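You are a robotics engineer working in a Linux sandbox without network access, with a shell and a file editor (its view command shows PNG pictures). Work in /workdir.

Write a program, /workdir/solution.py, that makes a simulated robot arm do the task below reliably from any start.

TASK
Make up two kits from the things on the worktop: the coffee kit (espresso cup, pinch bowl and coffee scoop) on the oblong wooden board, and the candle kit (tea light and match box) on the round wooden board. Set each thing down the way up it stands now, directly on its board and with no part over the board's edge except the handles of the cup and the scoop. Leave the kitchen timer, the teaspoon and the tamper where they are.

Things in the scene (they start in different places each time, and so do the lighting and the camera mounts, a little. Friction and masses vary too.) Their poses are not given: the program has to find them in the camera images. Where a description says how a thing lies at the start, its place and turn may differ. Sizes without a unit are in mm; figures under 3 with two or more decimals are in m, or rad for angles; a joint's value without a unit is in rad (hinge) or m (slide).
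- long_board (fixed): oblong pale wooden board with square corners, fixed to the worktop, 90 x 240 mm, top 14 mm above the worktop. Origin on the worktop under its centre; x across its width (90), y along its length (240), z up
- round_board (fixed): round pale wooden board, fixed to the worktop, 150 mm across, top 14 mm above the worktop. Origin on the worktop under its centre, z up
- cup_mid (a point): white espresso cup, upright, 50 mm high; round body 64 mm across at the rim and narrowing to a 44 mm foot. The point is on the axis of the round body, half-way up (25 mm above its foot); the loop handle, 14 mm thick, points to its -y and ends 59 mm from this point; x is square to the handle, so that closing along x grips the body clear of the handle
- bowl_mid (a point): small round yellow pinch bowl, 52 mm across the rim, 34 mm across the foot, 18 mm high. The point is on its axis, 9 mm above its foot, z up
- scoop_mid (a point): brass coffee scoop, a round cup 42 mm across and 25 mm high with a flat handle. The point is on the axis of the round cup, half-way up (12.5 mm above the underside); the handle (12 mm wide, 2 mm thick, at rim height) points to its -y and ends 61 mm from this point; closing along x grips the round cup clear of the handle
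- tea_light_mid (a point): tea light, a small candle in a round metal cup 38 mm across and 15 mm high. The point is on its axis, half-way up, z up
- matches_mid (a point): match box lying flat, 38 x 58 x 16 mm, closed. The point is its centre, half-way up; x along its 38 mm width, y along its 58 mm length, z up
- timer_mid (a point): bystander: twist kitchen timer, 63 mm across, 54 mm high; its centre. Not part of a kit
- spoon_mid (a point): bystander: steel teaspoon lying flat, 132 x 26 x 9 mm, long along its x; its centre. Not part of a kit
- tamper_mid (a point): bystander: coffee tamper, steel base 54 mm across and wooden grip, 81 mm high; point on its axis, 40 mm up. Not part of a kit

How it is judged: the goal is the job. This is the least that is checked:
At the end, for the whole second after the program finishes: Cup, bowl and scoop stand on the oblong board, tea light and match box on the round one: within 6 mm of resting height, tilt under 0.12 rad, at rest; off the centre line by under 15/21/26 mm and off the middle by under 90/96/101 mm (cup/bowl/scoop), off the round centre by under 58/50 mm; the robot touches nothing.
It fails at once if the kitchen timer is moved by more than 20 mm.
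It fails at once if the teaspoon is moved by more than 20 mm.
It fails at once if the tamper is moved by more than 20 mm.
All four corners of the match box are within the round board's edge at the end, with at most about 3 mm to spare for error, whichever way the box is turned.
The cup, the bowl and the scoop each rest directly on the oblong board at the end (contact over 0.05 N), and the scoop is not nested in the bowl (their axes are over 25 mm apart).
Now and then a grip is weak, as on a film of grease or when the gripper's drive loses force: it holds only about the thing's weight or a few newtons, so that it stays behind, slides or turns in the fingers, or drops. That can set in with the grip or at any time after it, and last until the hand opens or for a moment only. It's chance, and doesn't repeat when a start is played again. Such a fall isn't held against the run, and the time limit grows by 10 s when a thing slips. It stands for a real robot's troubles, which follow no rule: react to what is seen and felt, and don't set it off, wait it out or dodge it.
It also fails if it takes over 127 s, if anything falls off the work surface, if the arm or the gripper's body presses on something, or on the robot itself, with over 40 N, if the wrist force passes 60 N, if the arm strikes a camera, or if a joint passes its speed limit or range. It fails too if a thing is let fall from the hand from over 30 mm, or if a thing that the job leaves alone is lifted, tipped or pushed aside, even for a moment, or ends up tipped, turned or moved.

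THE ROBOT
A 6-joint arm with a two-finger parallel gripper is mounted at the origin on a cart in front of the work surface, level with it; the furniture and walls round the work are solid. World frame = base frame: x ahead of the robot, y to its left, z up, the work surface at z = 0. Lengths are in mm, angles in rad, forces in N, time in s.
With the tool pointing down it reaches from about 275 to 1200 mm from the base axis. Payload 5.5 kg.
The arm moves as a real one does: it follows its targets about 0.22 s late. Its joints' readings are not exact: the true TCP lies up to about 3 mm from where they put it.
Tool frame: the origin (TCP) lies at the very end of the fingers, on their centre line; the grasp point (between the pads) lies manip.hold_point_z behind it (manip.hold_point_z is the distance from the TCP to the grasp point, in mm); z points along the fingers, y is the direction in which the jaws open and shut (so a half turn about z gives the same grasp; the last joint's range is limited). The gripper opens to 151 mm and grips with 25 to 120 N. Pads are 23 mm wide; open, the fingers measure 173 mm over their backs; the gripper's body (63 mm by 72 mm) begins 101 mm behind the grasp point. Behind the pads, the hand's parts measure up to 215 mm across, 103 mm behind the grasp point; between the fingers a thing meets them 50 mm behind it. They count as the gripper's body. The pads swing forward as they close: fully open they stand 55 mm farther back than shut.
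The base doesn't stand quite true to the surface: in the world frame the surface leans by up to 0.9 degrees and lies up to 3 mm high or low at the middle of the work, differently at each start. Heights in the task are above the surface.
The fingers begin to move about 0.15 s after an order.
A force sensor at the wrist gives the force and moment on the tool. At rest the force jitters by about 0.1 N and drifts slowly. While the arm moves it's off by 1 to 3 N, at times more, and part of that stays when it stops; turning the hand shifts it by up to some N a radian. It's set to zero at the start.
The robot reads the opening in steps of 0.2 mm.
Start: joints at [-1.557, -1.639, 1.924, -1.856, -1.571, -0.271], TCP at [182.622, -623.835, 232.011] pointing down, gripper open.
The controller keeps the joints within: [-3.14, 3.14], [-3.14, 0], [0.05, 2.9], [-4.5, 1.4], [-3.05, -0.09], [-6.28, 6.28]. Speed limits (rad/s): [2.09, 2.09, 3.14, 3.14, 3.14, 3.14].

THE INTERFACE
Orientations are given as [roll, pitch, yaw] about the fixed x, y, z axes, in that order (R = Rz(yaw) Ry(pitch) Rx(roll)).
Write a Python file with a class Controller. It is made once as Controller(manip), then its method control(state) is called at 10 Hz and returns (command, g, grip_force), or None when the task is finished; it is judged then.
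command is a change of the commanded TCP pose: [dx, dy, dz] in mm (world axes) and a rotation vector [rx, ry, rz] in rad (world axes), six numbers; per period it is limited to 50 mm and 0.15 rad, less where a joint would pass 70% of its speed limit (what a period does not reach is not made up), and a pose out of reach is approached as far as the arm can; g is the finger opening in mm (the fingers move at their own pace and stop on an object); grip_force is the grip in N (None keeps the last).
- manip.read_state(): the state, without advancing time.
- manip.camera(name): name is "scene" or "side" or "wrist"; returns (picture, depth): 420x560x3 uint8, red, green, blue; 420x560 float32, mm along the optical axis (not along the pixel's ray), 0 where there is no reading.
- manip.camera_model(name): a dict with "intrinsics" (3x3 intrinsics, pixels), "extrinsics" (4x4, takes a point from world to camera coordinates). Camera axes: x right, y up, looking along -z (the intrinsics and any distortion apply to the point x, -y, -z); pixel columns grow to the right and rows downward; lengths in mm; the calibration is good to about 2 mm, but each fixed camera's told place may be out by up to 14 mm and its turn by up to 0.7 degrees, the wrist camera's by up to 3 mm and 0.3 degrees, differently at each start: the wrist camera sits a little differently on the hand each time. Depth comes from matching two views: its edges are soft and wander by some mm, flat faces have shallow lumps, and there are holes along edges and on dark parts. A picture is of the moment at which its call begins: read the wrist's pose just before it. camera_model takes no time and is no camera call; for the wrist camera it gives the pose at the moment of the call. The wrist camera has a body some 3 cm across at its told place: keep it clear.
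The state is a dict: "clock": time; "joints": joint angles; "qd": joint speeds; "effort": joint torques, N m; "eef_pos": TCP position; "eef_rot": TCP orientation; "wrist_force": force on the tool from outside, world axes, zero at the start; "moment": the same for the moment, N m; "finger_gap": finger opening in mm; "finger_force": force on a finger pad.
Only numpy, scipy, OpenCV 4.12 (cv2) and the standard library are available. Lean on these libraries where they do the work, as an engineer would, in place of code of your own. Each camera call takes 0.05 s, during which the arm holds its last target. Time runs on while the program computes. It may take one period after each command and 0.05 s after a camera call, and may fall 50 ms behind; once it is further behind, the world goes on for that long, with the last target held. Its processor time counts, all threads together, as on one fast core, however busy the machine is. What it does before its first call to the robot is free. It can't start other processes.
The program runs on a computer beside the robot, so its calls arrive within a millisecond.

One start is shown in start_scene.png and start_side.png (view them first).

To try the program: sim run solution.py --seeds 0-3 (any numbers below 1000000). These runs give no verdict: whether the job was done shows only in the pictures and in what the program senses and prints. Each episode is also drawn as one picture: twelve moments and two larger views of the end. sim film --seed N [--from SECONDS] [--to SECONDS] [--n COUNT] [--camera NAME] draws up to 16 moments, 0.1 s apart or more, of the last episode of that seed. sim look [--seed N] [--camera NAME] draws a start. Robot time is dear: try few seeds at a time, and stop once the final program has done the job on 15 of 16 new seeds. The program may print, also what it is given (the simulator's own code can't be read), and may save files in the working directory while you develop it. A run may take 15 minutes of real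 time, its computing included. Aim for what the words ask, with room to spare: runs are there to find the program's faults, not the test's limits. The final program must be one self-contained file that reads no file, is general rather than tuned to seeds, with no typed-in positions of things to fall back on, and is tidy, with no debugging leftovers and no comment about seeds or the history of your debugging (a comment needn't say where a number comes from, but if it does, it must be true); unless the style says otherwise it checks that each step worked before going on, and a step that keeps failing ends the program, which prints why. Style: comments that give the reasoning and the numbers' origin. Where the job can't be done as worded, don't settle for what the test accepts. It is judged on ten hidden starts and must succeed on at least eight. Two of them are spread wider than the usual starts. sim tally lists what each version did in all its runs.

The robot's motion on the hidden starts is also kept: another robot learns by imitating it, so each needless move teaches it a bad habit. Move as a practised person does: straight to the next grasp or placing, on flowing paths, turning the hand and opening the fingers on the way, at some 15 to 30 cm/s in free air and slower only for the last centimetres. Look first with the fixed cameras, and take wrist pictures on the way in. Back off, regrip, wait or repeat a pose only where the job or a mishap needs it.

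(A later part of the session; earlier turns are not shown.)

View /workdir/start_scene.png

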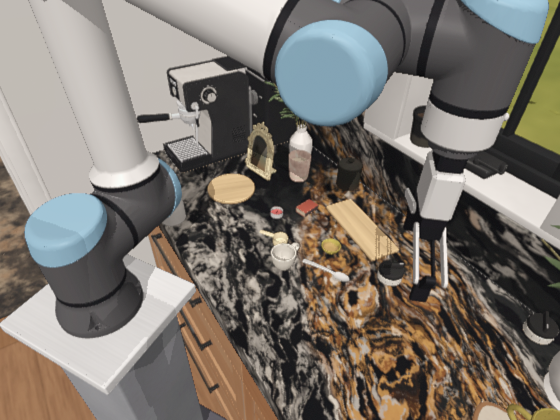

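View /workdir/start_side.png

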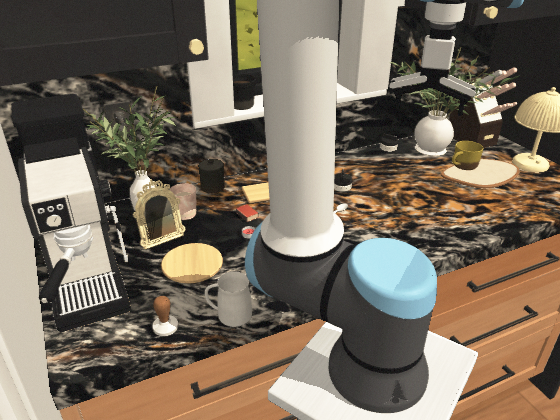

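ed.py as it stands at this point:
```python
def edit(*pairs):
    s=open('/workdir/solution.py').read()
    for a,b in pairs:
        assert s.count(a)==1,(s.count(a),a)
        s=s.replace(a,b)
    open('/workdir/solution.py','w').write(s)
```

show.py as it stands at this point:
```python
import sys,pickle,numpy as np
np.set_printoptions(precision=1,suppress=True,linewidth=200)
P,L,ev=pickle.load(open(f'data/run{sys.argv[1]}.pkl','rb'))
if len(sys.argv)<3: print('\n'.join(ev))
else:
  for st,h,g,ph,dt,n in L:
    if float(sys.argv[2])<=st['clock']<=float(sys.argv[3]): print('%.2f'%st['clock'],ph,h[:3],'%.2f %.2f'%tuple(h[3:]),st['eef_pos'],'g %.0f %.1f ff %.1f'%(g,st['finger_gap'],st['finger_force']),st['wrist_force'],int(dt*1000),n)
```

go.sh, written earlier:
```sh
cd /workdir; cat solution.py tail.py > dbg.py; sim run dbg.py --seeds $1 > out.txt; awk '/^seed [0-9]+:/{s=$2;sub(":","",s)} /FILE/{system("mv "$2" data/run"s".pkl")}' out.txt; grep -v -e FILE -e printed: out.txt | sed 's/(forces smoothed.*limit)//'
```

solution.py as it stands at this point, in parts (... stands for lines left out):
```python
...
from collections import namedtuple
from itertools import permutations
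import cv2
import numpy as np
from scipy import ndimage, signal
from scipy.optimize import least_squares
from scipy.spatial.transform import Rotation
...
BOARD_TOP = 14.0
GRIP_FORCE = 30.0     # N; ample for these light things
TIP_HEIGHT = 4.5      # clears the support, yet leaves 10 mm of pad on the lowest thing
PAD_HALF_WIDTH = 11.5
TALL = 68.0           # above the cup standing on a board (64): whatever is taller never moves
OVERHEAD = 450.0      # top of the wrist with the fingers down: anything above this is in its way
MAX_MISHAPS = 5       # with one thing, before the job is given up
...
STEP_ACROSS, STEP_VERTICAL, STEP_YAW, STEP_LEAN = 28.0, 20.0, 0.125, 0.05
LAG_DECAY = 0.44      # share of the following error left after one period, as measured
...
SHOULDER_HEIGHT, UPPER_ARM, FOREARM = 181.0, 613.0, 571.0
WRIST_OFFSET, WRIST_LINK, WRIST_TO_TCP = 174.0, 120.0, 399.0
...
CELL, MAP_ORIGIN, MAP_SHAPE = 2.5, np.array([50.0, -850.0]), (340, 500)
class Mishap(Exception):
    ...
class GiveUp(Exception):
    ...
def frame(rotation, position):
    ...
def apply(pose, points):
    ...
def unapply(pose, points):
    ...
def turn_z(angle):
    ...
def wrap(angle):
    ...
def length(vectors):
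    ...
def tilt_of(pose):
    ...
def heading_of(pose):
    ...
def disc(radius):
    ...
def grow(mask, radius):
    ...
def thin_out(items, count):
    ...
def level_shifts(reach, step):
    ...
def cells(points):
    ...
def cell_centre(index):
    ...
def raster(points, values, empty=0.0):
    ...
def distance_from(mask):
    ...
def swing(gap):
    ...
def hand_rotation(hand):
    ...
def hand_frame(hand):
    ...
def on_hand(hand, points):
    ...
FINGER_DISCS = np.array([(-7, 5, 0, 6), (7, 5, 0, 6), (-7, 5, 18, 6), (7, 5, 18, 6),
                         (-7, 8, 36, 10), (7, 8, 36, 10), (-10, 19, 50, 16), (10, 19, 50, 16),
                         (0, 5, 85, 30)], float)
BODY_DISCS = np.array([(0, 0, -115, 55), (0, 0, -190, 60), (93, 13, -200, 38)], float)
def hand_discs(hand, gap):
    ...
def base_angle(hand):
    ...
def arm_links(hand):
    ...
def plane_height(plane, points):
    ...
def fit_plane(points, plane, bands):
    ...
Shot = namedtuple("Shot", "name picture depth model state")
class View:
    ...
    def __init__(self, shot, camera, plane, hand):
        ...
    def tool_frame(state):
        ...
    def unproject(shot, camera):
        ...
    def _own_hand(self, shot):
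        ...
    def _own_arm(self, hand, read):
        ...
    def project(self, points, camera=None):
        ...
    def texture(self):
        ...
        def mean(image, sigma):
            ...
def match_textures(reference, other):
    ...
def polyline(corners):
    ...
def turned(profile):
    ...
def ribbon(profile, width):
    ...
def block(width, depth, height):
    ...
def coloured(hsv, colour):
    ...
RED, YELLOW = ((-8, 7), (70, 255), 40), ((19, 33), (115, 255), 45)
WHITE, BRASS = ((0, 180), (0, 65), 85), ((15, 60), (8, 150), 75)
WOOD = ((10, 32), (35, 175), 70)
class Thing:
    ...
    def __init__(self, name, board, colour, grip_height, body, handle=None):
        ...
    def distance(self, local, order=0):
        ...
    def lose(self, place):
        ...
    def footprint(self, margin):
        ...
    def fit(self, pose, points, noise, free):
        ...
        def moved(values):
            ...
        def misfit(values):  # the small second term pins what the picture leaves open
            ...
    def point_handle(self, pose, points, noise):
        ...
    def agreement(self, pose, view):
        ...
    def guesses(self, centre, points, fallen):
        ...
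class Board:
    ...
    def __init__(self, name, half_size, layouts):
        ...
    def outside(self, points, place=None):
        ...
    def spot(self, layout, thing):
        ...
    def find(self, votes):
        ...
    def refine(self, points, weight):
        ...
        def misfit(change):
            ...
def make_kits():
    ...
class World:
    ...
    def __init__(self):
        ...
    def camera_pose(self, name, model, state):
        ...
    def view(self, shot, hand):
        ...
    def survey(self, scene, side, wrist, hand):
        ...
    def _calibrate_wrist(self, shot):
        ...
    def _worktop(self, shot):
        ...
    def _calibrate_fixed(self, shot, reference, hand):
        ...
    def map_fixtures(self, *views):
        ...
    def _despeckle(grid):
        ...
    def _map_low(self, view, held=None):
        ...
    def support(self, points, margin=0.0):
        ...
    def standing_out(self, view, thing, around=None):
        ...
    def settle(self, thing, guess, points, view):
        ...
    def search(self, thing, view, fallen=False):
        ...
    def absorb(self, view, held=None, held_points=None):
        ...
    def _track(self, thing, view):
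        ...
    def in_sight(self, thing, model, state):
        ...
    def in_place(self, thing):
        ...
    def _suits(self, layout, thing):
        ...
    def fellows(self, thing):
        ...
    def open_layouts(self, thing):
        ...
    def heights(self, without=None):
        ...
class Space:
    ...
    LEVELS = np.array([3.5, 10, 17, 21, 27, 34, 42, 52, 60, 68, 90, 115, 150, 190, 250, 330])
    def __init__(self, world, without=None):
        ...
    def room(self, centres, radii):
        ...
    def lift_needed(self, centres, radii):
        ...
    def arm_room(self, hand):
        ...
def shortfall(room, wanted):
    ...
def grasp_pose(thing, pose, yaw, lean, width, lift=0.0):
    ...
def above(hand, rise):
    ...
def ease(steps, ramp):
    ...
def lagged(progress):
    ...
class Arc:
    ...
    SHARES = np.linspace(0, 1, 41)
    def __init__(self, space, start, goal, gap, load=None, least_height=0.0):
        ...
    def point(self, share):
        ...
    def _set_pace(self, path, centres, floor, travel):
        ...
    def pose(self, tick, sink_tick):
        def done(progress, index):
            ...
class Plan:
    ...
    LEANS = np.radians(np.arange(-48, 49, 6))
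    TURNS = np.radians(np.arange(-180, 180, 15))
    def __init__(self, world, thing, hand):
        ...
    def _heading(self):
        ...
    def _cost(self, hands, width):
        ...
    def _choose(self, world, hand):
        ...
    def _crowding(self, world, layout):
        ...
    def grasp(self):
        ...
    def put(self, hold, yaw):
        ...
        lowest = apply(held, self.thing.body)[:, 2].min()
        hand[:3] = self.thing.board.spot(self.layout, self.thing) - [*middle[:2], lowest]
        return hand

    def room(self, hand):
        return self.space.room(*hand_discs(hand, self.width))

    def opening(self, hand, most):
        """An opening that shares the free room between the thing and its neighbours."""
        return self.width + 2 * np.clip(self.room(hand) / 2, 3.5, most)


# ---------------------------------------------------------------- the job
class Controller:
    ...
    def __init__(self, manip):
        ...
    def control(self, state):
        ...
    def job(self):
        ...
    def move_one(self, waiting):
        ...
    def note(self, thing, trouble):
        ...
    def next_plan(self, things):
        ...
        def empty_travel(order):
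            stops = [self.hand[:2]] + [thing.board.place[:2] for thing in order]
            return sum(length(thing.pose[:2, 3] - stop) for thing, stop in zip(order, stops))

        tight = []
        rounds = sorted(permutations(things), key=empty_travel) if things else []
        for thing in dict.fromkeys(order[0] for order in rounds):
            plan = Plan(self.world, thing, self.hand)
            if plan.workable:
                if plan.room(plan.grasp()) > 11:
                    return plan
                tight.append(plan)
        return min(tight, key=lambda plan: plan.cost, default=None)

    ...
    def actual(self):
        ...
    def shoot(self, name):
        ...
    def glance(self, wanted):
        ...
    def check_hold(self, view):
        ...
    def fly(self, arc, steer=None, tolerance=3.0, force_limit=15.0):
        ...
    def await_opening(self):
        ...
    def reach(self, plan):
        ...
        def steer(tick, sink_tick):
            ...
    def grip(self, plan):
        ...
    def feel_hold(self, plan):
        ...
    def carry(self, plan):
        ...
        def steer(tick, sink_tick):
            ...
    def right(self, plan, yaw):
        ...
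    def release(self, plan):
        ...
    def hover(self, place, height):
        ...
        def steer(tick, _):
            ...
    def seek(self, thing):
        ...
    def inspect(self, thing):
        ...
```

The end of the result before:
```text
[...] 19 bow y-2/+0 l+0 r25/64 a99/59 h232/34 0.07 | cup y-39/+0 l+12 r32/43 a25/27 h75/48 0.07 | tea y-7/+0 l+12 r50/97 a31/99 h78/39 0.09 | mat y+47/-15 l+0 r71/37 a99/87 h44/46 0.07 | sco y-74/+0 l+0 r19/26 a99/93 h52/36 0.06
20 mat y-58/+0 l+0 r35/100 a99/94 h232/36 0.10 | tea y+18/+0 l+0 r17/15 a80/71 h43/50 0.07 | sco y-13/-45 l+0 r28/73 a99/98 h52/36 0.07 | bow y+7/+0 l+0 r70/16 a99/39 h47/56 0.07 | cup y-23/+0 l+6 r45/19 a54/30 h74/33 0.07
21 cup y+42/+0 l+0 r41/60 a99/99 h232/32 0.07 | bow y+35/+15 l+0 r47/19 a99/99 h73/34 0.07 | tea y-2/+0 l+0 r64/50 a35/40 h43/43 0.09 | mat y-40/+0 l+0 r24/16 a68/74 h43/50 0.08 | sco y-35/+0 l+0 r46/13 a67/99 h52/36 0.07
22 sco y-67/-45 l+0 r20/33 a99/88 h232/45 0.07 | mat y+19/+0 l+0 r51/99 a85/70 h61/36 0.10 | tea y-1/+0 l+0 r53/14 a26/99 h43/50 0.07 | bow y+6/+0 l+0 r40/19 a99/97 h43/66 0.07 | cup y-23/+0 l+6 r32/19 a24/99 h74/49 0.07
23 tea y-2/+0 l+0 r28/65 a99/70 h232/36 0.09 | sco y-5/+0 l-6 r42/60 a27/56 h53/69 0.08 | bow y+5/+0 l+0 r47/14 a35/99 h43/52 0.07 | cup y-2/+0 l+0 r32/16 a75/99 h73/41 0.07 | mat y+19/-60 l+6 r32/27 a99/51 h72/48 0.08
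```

```bash
cd /workdir; python3 - <<'E'
from ed import edit
edit(('''                if plan.room(plan.grasp()) > 11:
                    return plan
                tight.append(plan)
        return min(tight, key=lambda plan: plan.cost, default=None)
''','''                if plan.room(plan.grasp()) > 13 and not plan.covered():
                    return plan
                tight.append(plan)
        return min(tight, key=lambda plan: (plan.covered(), plan.cost), default=None)
'''),
('''    def opening(self''','''    def covered(self):
        """Whether lifting the thing might catch something above it, such as a handle."""
        points = apply(self.thing.pose, self.thing.samples)
        points[:, 2] = points[:, 2].max() + 4
        return self.space.room(points, 0) < 6

    def opening(self'''))
E
bash go.sh 3; python3 show.py 3; python3 show.py 3 0 9
```

```text
seed 3: ran (27.64 s, 0.44 s of it while the program computed)
  peaks : {'wrist_N': 42.09, 'joint_speed': 0.34}
    Both kits are made up and checked after 26.3 s.
    margins cup 11/0.00, match box 23/0.00, tea light 18/0.00, bowl 18/0.00, scoop 16/0.00 | pics 26 slow ticks 2
seed 3 drawn, picture: /workdir/pics/film_27_3.png
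1 run
0.0 PLAN scoop [ 407.13 -503.08    1.76   -0.35    0.  ] turn 0.00 endlean 0.00 cost 2.0 room 26.5
2.76   gripped 39.6 [ 406.06 -500.46    2.02   -0.35   -0.  ] [-0.02 -0.    2.02]
3.21   hold [ 0.16 -1.23  0.  ] tilt 0.00 [0.68 0.91] gap 39.4
4.16   hold [-0.18 -0.09  0.  ] tilt 0.00 [0.66 0.9 ] gap 39.4
4.71   hold [0.08 0.12 0.  ] tilt 0.00 [0.67 0.88] gap 39.4
5.61   release [427.36 -61.02  15.88  -0.35  -0.  ] foot 13.9 F [-2.1   0.16 10.83]
5.91 PLAN match box [ 375.26 -216.      2.21   -1.03    0.  ] turn 0.00 endlean 0.00 cost 1.6 room 56.5
7.91   gripped 37.6 [ 371.76 -215.79    2.56   -1.01   -0.  ] [-0.25 -0.    2.56]
8.36   hold [ 0.72 -1.55 -0.  ] tilt 0.00 [0.67 0.95] gap 37.6
9.21   hold [-0.08  0.12 -0.  ] tilt 0.00 [0.65 0.93] gap 37.6
10.01   release [ 556.77 -421.65   16.46   -1.01   -0.  ] foot 13.9 F [-1.03  0.79  2.55]
10.31 PLAN tea light [ 513.51 -292.05    2.21   -1.02    0.  ] turn 0.00 endlean 0.00 cost 0.8 room 34.5
12.01   gripped 35.9 [ 513.87 -291.44    2.36   -1.02    0.  ] [-0.01 -0.    2.36]
12.46   hold [ 0.58 -0.81 -0.  ] tilt 0.00 [0.57 0.96] gap 35.1
13.01   hold [-0.02 -0.31 -0.  ] tilt 0.00 [0.58 0.94] gap 35.1
13.81   release [ 512.45 -468.31   17.19   -1.02   -0.  ] foot 14.8 F [-1.38  2.2  10.2 ]
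14.11 PLAN cup [ 379.88 -353.84   -0.91   -2.48    0.1 ] turn -0.26 endlean 0.10 cost 2.8 room 35.0
16.81   gripped 60.1 [ 382.08 -355.82   -0.47   -2.4     0.1 ] [ 3.7  -0.   -0.86]
17.26   hold [ 2.56  0.22 -6.88] tilt 0.07 [0.62 0.94] gap 58.2
18.79   hold [ 0.03  0.03 -0.  ] tilt 0.07 [0.63 0.92] gap 58.2
19.79   release [530.2   63.94   7.38  -2.67   0.1 ] foot 14.4 F [-7.85 -0.49 16.32]
20.09 PLAN bowl [ 486.86 -224.2     1.42   -2.6     0.1 ] turn 0.00 endlean 0.10 cost 1.1 room 78.9
22.89   gripped 48.8 [ 486.96 -225.02    1.93   -2.6     0.1 ] [ 1.86 -0.    1.74]
23.34   hold [ 0.23 -1.19 -0.03] tilt 0.00 [0.66 0.9 ] gap 48.6
24.09   hold [-0.14  0.15  0.01] tilt 0.00 [0.64 0.87] gap 48.6
25.09   release [474.12  -2.37  15.37  -2.6    0.11] foot 13.4 F [-4.41  1.11 16.71]
0.00 reach [ 185.7 -622.2  237.5] -1.27 -0.00 [ 182.6 -623.8  232. ] g 151 150.7 ff 0.0 [0. 0. 0.] 532 3
0.61 reach [ 197.  -616.1  230.9] -1.23 -0.00 [ 182.8 -623.8  232. ] g 62 150.7 ff 0.0 [-0.4 -0.1  0.3] 0 3
0.71 reach [ 216.3 -605.7  217.8] -1.15 -0.00 [ 184.2 -623.1  231.3] g 62 150.7 ff 0.0 [-0.8 -0.4  0.2] 0 3
0.81 reach [ 238.8 -593.6  199.6] -1.05 -0.00 [ 189.5 -620.4  228.3] g 62 146.3 ff 0.0 [-1.3 -0.3 -0.3] 0 3
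0.91 reach [ 261.2 -581.6  179.8] -0.96 -0.00 [ 201.  -614.5  221.2] g 62 134.2 ff 0.0 [-0.8  0.6  0.4] 0 3
1.01 reach [ 283.7 -569.5  160. ] -0.86 -0.00 [ 217.8 -605.9  209.4] g 62 118.7 ff 0.0 [-0.7  0.1  0.2] 9 4
1.16 reach [ 306.1 -557.4  140.3] -0.77 -0.00 [ 245.2 -591.1  187.6] g 62 89.5 ff 0.0 [ 0.2  0.7 -0.5] 86 4
1.26 reach [ 328.6 -545.3  120.5] -0.68 -0.00 [ 262.9 -581.9  173.2] g 62 72.4 ff 0.0 [-0.6 -1.3  0.2] 0 4
1.36 reach [ 351.  -533.3  100.7] -0.58 -0.00 [ 282.8 -571.4  156.3] g 62 61.6 ff 0.0 [-0.7 -1.2  1.4] 0 4
1.46 reach [ 373.5 -521.2   80.9] -0.49 -0.00 [ 304.1 -560.1  138. ] g 62 61.6 ff 0.0 [ 1.1 -0.2  0.1] 0 4
1.56 reach [ 392.8 -510.8   61.1] -0.41 -0.00 [ 326.1 -548.4  119.2] g 62 61.6 ff 0.0 [-0.5 -1.3 -0.8] 0 4
1.66 reach [ 404.  -504.7   41.3] -0.36 -0.00 [ 348.2 -536.6  100.1] g 62 61.6 ff 0.0 [-0.5  0.6  0.4] 8 5
1.81 reach [ 406.6 -501.8   23.2] -0.35 0.00 [ 376.7 -520.7   73.7] g 62 61.6 ff 0.0 [ 1.   0.1 -0.5] 99 5
1.91 reach [ 406.5 -501.4   10. ] -0.35 0.00 [ 389.8 -513.4   58. ] g 62 61.6 ff 0.0 [ 0.9 -0.3 -0.4] 9 6
2.06 reach [ 406.2 -500.7    3.4] -0.35 0.00 [ 401.2 -506.    34.4] g 62 61.6 ff 0.0 [-0.4  0.5 -0.2] 87 6
2.16 reach [ 406.1 -500.5    1.8] -0.35 0.00 [ 404.3 -503.5   21.7] g 62 61.6 ff 0.0 [-0.2  0.  -0.6] 0 6
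2.26 reach [ 406.1 -500.4    1.8] -0.35 0.00 [ 405.4 -502.    11.2] g 62 61.6 ff 0.0 [ 0.7  0.1 -1.1] 0 6
2.36 reach [ 406.1 -500.4    1.8] -0.35 0.00 [ 405.8 -501.1    4.4] g 62 61.6 ff 0.0 [ 0.1  0.3 -1. ] 0 6
2.46 grip [ 406.1 -500.4    1.8] -0.35 0.00 [ 405.9 -500.7    0.8] g 0 61.6 ff 0.0 [-0.3 -0.  -0.3] 0 6
2.56 grip [ 406.1 -500.4    1.8] -0.35 0.00 [ 406.  -500.5   -0.8] g 0 61.6 ff 0.0 [-0.2  0.  -0.2] 0 6
2.66 grip [ 406.1 -500.4    1.8] -0.35 0.00 [ 406.  -500.4   -1.5] g 0 55.1 ff 0.0 [-0.1 -0.  -0.4] 0 6
2.76 carry [ 406.3 -496.6    6.2] -0.35 0.00 [ 406.1 -500.5   -1.8] g 0 39.6 ff 25.5 [-1.4  7.2 25.2] 10 6
2.86 carry [ 407.  -482.9   18.8] -0.35 0.00 [ 406.2 -500.7   -1.4] g 0 39.4 ff 30.2 [ 0.2 -1.3  1.2] 0 6
2.96 carry [ 408.4 -459.3   35.4] -0.35 0.00 [ 406.1 -498.4    0.1] g 0 39.4 ff 30.5 [-0.  -1.2 -1.9] 0 6
3.06 carry [ 409.9 -431.9   52. ] -0.35 0.00 [ 406.5 -491.8    6.2] g 0 39.4 ff 30.5 [-0.7 -2.2 -1.9] 4 7
3.21 carry [ 411.1 -405.3   64.4] -0.35 0.00 [ 407.9 -472.4   22.2] g 0 39.4 ff 30.5 [-0.5 -1.6 -1.1] 38 7
3.31 carry [ 412.5 -378.1   68.5] -0.35 0.00 [ 409.  -454.8   34.1] g 0 39.4 ff 30.5 [ 0.1 -1.6 -0.8] 0 7
3.41 carry [ 414.  -350.8   68.5] -0.35 0.00 [ 410.5 -432.8   47.1] g 0 39.4 ff 30.5 [-0.3 -0.5 -0.1] 1 7
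3.51 carry [ 415.6 -323.4   68.5] -0.35 0.00 [ 412.  -407.9   57. ] g 0 39.4 ff 30.5 [-0.6  0.1  1. ] 0 7
3.61 carry [ 417.1 -296.    68.5] -0.35 0.00 [ 413.5 -381.6   62.6] g 0 39.4 ff 30.5 [-0.5 -0.1  0. ] 0 7
3.71 carry [ 418.6 -268.6   68.5] -0.35 0.00 [ 414.9 -354.5   65.3] g 0 39.4 ff 30.5 [ 0.3  0.2 -0.3] 1 7
3.81 carry [ 420.2 -241.2   68.5] -0.35 0.00 [ 416.5 -327.2   66.6] g 0 39.4 ff 30.5 [ 0.8  0.6 -0.4] 0 7
3.91 carry [ 421.7 -213.8   68.5] -0.35 0.00 [ 418.1 -299.9   67.3] g 0 39.4 ff 30.5 [ 0.2  0.8 -0.1] 1 7
4.01 carry [ 423.3 -186.4   68.5] -0.35 0.00 [ 419.7 -272.5   67.8] g 0 39.4 ff 30.5 [ 0.1 -0.7 -0.1] 7 8
4.16 carry [ 423.  -157.7   68.5] -0.35 0.00 [ 421.6 -235.    68.1] g 0 39.4 ff 30.5 [ 0.7  0.1 -1. ] 65 8
4.26 carry [ 424.  -129.9   67.1] -0.35 0.00 [ 422.8 -212.6   68.4] g 0 39.4 ff 30.5 [ 0.5 -1.1 -0.7] 1 8
4.36 carry [ 425.4 -102.4   61.3] -0.35 0.00 [ 423.7 -187.6   68.5] g 0 39.4 ff 30.5 [ 0.  -1.6 -0.8] 0 8
4.46 carry [426.6 -78.7  49.7] -0.35 0.00 [ 424.5 -160.9   67.9] g 0 39.4 ff 30.5 [-0.5 -0.1  0.3] 0 8
4.56 carry [427.4 -65.   35.3] -0.35 0.00 [ 425.7 -133.9   65.3] g 0 39.4 ff 30.5 [-0.4  0.7 -0.1] 4 9
4.71 carry [427.4 -61.   23.7] -0.35 0.00 [426.8 -98.9  56.2] g 0 39.4 ff 30.5 [ 0.4  1.2 -0.2] 51 9
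4.81 carry [427.3 -60.9  18. ] -0.35 0.00 [427.5 -82.9  47.5] g 0 39.4 ff 30.5 [-0.2  1.3 -1.1] 0 9
4.91 carry [427.2 -60.9  16.5] -0.35 0.00 [427.6 -71.9  37. ] g 0 39.4 ff 30.5 [-0.3  1.8 -1.5] 0 9
5.01 carry [427.2 -60.9  16.5] -0.35 0.00 [427.4 -65.8  27.9] g 0 39.4 ff 30.5 [ 0.2  0.5 -1.3] 1 9
5.11 carry [427.2 -60.9  16.5] -0.35 0.00 [427.2 -62.9  21.9] g 0 39.4 ff 30.5 [ 0.  -0.3 -1.3] 0 9
5.21 carry [427.2 -60.9  16.5] -0.35 0.00 [427.1 -61.7  18.9] g 0 39.4 ff 30.5 [-0.4 -0.1 -1. ] 0 9
5.31 carry [427.2 -60.9  15.7] -0.35 0.00 [427.2 -61.2  17.5] g 0 39.4 ff 30.5 [ 0.  -0.  -0.8] 0 9
5.41 carry [427.2 -60.9  14.9] -0.35 0.00 [427.2 -61.   16.9] g 0 39.4 ff 30.5 [-0.1 -0.  -0.6] 0 9
5.51 carry [427.2 -60.9  14.1] -0.35 0.00 [427.2 -61.   16.3] g 0 39.4 ff 30.5 [-0.1 -0.2 -0.7] 0 9
5.61 release [427.2 -60.9  15.9] -0.35 0.00 [427.4 -61.   15.8] g 56 39.4 ff 31.4 [-2.2  1.   9.7] 0 9
5.71 release [427.2 -60.9  15.9] -0.35 0.00 [427.9 -61.3  15.7] g 56 39.4 ff 32.1 [-4.1  2.1 18. ] 80 9
5.81 release [427.2 -60.9  15.9] -0.35 0.00 [427.6 -61.1  15.5] g 56 45.7 ff 0.0 [-0.2  0.1 -0.3] 0 9
5.91 reach [427.2 -60.9  20.2] -0.35 0.00 [427.3 -60.9  15.5] g 56 55.5 ff 0.0 [-0.2 -0.  -0.2] 35 9
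6.01 reach [427.2 -60.9  33.2] -0.35 0.00 [427.2 -60.9  15.8] g 56 55.5 ff 0.0 [-0.3  0.  -0.7] 0 9
6.11 reach [426.  -64.5  46.2] -0.37 0.00 [427.1 -60.8  17.7] g 56 55.5 ff 0.0 [-0.  -0.1 -0.8] 0 9
6.21 reach [421.7 -77.4  50.6] -0.42 0.00 [427.  -61.   23.8] g 58 55.5 ff 0.0 [-0.4 -0.2 -0.6] 0 9
6.31 reach [414.2 -99.7  50.6] -0.52 0.00 [426.7 -62.8  33.2] g 58 55.5 ff 0.0 [-0.4  1.5 -0.2] 0 9
6.41 reach [ 405.6 -125.5   50.6] -0.63 0.00 [424.9 -69.1  41.5] g 58 58.0 ff 0.0 [1.2 2.2 0.1] 7 10
6.56 reach [ 396.9 -151.4   50.6] -0.75 0.00 [418.9 -87.8  47.5] g 58 58.0 ff 0.0 [0.1 1.2 0.3] 86 10
6.66 reach [ 388.3 -177.2   49.2] -0.86 0.00 [ 413.4 -104.4   48.7] g 58 58.0 ff 0.0 [ 0.2  2.4 -0.7] 0 10
6.76 reach [ 380.8 -199.5   43.8] -0.95 0.00 [ 406.7 -125.6   48.9] g 58 58.0 ff 0.0 [0.9 1.6 0.2] 0 10
6.86 reach [ 376.5 -212.4   33.1] -1.01 0.00 [ 399.  -149.3   48. ] g 58 58.0 ff 0.0 [-0.1  0.9 -0.5] 0 10
6.96 reach [ 375.3 -216.    19.7] -1.03 0.00 [ 391.3 -172.7   45.1] g 58 58.0 ff 0.0 [-0.   0.1  0.5] 8 11
7.11 reach [ 372.7 -215.7    8.9] -1.02 0.00 [ 382.2 -198.5   36.1] g 58 58.0 ff 0.0 [ 0.5 -0.6  0.1] 66 11
7.21 reach [ 371.9 -215.6    3.6] -1.02 0.00 [ 378.7 -207.8   27.8] g 58 58.0 ff 0.0 [-0.  -0.6 -0.1] 1 11
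7.31 reach [ 371.7 -215.6    2.2] -1.01 0.00 [ 376.  -212.4   18.1] g 58 58.0 ff 0.0 [-0.4 -0.9 -0.9] 1 11
7.41 reach [ 371.6 -215.6    2.2] -1.01 0.00 [ 373.9 -214.3    9.8] g 58 58.0 ff 0.0 [-0.2 -0.2 -1.1] 0 11
7.51 reach [ 371.6 -215.6    2.2] -1.01 0.00 [ 372.6 -215.     4.5] g 58 58.0 ff 0.0 [ 0.3 -0.1 -0.9] 0 11
7.61 grip [ 371.6 -215.6    2.2] -1.01 0.00 [ 372.  -215.3    1.8] g 0 58.0 ff 0.0 [-0.2 -0.1 -0.3] 0 11
7.71 grip [ 371.6 -215.6    2.2] -1.01 0.00 [ 371.8 -215.5    0.6] g 0 58.0 ff 0.0 [-0.1 -0.1 -0.2] 0 11
7.81 grip [ 371.6 -215.6    2.2] -1.01 0.00 [ 371.7 -215.6    0.2] g 0 51.6 ff 0.0 [-0.2 -0.3 -0.2] 0 11
7.91 carry [ 374.2 -218.5    6.9] -1.01 0.00 [ 371.8 -215.8    0.2] g 0 37.6 ff 29.9 [ 1.7 -1.4 11. ] 3 11
8.01 carry [ 383.5 -228.7   19.8] -1.01 0.00 [ 371.9 -216.     0.4] g 0 37.6 ff 30.2 [-0.  -0.1  1.2] 0 11
8.11 carry [ 399.7 -246.5   37. ] -1.01 0.00 [ 372.7 -216.8    1.9] g 0 37.6 ff 30.5 [-0.7  0.6 -1.1] 0 11
8.21 carry [ 418.4 -267.    49.9] -1.01 0.00 [ 377.1 -221.6    8. ] g 0 37.6 ff 30.5 [-2.   0.9 -2. ] 5 12
8.36 carry [ 435.9 -287.7   54.2] -1.01 0.00 [ 390.8 -236.9   24.2] g 0 37.6 ff 30.5 [-0.2  0.6 -0.3] 35 12
8.46 carry [ 454.3 -308.3   54.2] -1.01 0.00 [ 402.7 -249.9   34.6] g 0 37.6 ff 30.5 [-0.4  0.8  0. ] 0 12
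8.56 carry [ 472.9 -328.9   54.2] -1.01 0.00 [ 417.7 -267.    43.6] g 0 37.6 ff 30.5 [0.5 0.3 0. ] 0 12
8.66 carry [ 491.6 -349.5   54.2] -1.01 0.00 [ 434.4 -286.    49. ] g 0 37.6 ff 30.5 [-0.4  0.8  0.2] 0 12
8.76 carry [ 510.4 -370.1   54.2] -1.01 0.00 [ 452.  -305.8   51.6] g 0 37.6 ff 30.5 [-0.3  0.3 -0.5] 0 12
8.86 carry [ 529.1 -390.6   52.7] -1.01 0.00 [ 470.2 -326.1   52.8] g 0 37.6 ff 30.5 [-0.5  0.1 -0.8] 1 12
8.96 carry [ 545.2 -408.4   46.5] -1.01 0.00 [ 488.7 -346.5   53.3] g 0 37.6 ff 30.5 [ 1.  -0.1 -0.5] 1 12
```

View /workdir/pics/film_27_3.png

```bash
cd /workdir; for r in "11.8 12.3" "13.6 14.1" "16.5 17.3" "19.4 20.2" "22.7 23.2" "24.9 25.5"; do python3 show.py 3 $r; echo; done
```

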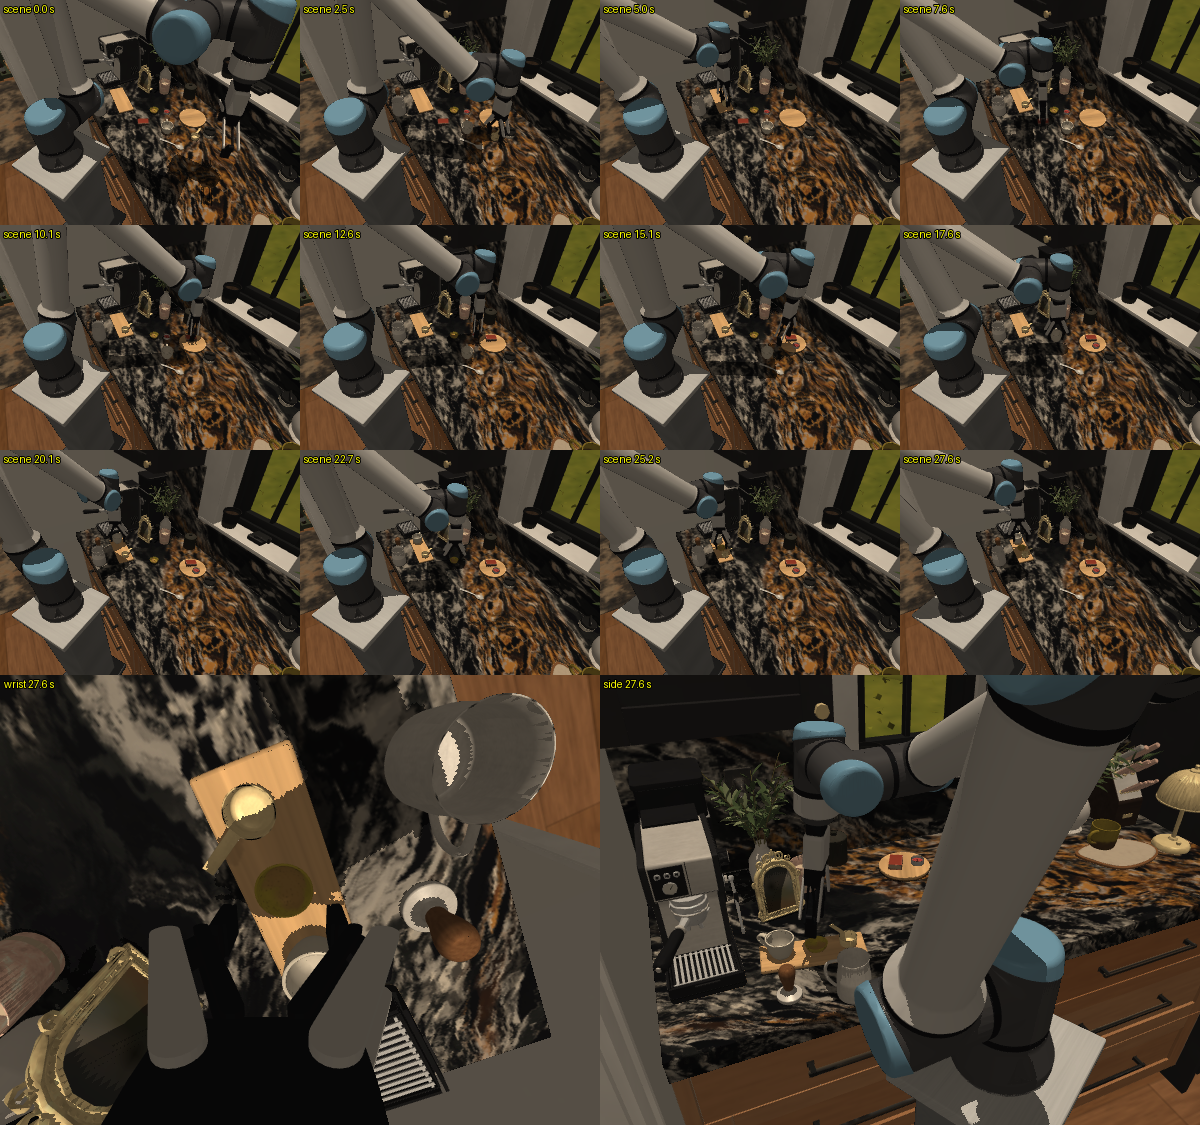

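```text
11.81 grip [ 513.9 -291.4    2.2] -1.02 0.00 [ 513.8 -291.5    1.9] g 0 58.0 ff 0.0 [-0.3 -0.  -0.5] 0 15
11.91 grip [ 513.9 -291.4    2.2] -1.02 0.00 [ 513.9 -291.5    1.4] g 0 51.6 ff 0.0 [ 0.1 -0.1 -0.4] 0 15
12.01 carry [ 513.8 -294.9    6.6] -1.02 0.00 [ 513.9 -291.4    1.2] g 0 35.9 ff 19.1 [-2.9  5.2 23.1] 4 15
12.11 carry [ 513.6 -307.5   18.7] -1.02 0.00 [ 514.1 -291.9    1.7] g 0 35.1 ff 30.1 [0.6 0.6 2. ] 0 15
12.21 carry [ 513.3 -329.3   34.8] -1.02 0.00 [ 513.7 -293.     3. ] g 0 35.1 ff 30.3 [-0.4  0.9 -0.9] 0 15

13.61 carry [ 512.3 -468.1   16.1] -1.02 0.00 [ 512.2 -467.7   16. ] g 0 35.1 ff 30.4 [-0.1 -0.2 -1.1] 2 17
13.71 carry [ 512.3 -468.1   15.3] -1.02 0.00 [ 512.2 -467.9   14.8] g 0 35.1 ff 30.4 [-0.1 -0.1 -0.4] 0 17
13.81 release [ 512.3 -468.1   17.2] -1.02 0.00 [ 512.5 -468.3   14.4] g 51 35.1 ff 31.4 [-1.7  1.7 10.1] 0 17
13.91 release [ 512.3 -468.1   17.2] -1.02 0.00 [ 512.8 -468.8   14.3] g 51 35.1 ff 32.0 [-2.4  3.3 16.1] 58 17
14.01 release [ 512.3 -468.1   17.2] -1.02 0.00 [ 512.5 -468.5   14.1] g 51 41.5 ff 0.0 [-0.3  0.2 -0.3] 0 17

16.51 grip [ 381.9 -355.5   -0.9] -2.40 0.10 [ 381.8 -355.4   -2.7] g 0 83.9 ff 0.0 [-0.2 -0.3 -0.3] 0 19
16.61 grip [ 381.9 -355.5   -0.9] -2.40 0.10 [ 381.9 -355.4   -3.4] g 0 77.6 ff 0.0 [-0.  -0.1 -0.4] 0 19
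16.71 grip [ 381.9 -355.5   -0.9] -2.40 0.10 [ 381.9 -355.4   -3.7] g 0 61.6 ff 0.5 [-1.4  0.2 -0.1] 0 19
16.81 carry [ 383.2 -351.8    4.1] -2.41 0.10 [ 382.1 -355.8   -3.4] g 0 60.1 ff 29.2 [-1.8  2.3  9.5] 4 19
16.91 carry [ 387.7 -338.8   18.4] -2.42 0.10 [ 382.1 -355.7   -3.3] g 0 59.7 ff 32.3 [ 0.9 -1.  -3.9] 0 19
17.01 carry [ 395.6 -316.2   37.2] -2.43 0.10 [ 382.4 -353.5   -1.5] g 0 58.2 ff 31.8 [-0.3 -1.1 -2.9] 0 19
17.11 carry [ 404.7 -290.    51.3] -2.45 0.10 [ 384.6 -347.2    5.4] g 0 58.2 ff 31.8 [-0.1 -1.6 -2.5] 9 20
17.26 carry [ 415.  -263.1   52.4] -2.46 0.10 [ 391.6 -328.8   23.2] g 0 58.2 ff 31.8 [-0.2 -1.9 -3.3] 178 20

19.49 carry [530.3  63.9   7.3] -2.67 0.10 [530.   63.9  11.2] g 0 58.2 ff 31.8 [ 0.1 -0.4 -1.9] 0 21
19.59 carry [530.3  63.9   6.5] -2.67 0.10 [530.1  63.9  10.4] g 0 58.2 ff 31.8 [ 0.2 -0.3 -1.8] 0 21
19.69 carry [530.3  63.9   5.7] -2.67 0.10 [530.1  64.    9.6] g 0 58.2 ff 31.8 [ 0.2 -0.2 -1.7] 0 21
19.79 release [530.3  63.9   7.4] -2.67 0.10 [530.2  63.9   9. ] g 71 58.2 ff 39.8 [-7.6  0.  14.3] 0 21
19.89 release [530.3  63.9   7.4] -2.67 0.10 [530.3  63.9   8.7] g 71 58.2 ff 52.0 [-22.4   1.4  39.3] 48 21
19.99 release [530.3  63.9   7.4] -2.67 0.10 [530.4  63.9   8.7] g 71 64.5 ff 0.0 [-0.1  0.1  0.1] 0 21
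20.09 reach [530.3  63.9  11.6] -2.67 0.10 [530.3  63.9   8.7] g 71 70.8 ff 0.0 [-0.  -0.1 -0. ] 38 21
20.19 reach [530.3  63.9  24.1] -2.67 0.10 [530.2  64.    8.9] g 71 70.8 ff 0.0 [-0.  -0.2 -0.4] 0 21

22.79 grip [ 486.6 -224.7    1.4] -2.60 0.10 [ 486.6 -224.6    0.7] g 0 49.7 ff 15.1 [-0.8  0.3 13.4] 0 23
22.89 carry [ 484.6 -221.4    6.5] -2.60 0.10 [ 487.  -225.     1.1] g 0 48.8 ff 29.4 [-2.6  2.  11. ] 5 23
22.99 carry [ 477.9 -209.4   20.7] -2.60 0.10 [ 486.9 -224.9    1.3] g 0 48.6 ff 30.5 [ 0.8 -1.9  2.4] 1 23
23.09 carry [ 468.  -188.7   39.6] -2.60 0.10 [ 485.6 -223.     3. ] g 0 48.6 ff 31.1 [ 0.3 -0.8 -2.2] 0 23
23.19 carry [ 459.3 -164.4   53.7] -2.60 0.10 [ 482.3 -217.2    9.9] g 0 48.6 ff 31.1 [ 0.9 -1.5 -1.8] 4 24

24.99 carry [473.6  -2.2  13.2] -2.60 0.10 [473.6  -2.2  16.5] g 0 48.6 ff 31.3 [-0.1  0.5  1.2] 0 25
25.09 release [473.6  -2.2  15.4] -2.60 0.10 [474.1  -2.4  16.2] g 66 48.6 ff 32.3 [-4.2  1.6 16. ] 0 25
25.19 release [473.6  -2.2  15.4] -2.60 0.10 [474.7  -2.6  16.1] g 66 48.6 ff 32.8 [-6.3  2.3 24. ] 1 25
25.29 release [473.6  -2.2  15.4] -2.60 0.10 [474.2  -2.4  15.8] g 66 54.9 ff 0.0 [ 0.1  0.1 -0.2] 0 25
25.39 release [473.6  -2.2  20. ] -2.60 0.10 [473.7  -2.2  15.8] g 66 65.7 ff 0.0 [ 0.1 -0.2 -0.1] 28 25
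25.49 release [473.6  -2.2  33.7] -2.60 0.10 [473.6  -2.2  16.2] g 66 65.9 ff 0.0 [ 0.1 -0.4 -0.5] 0 25
```

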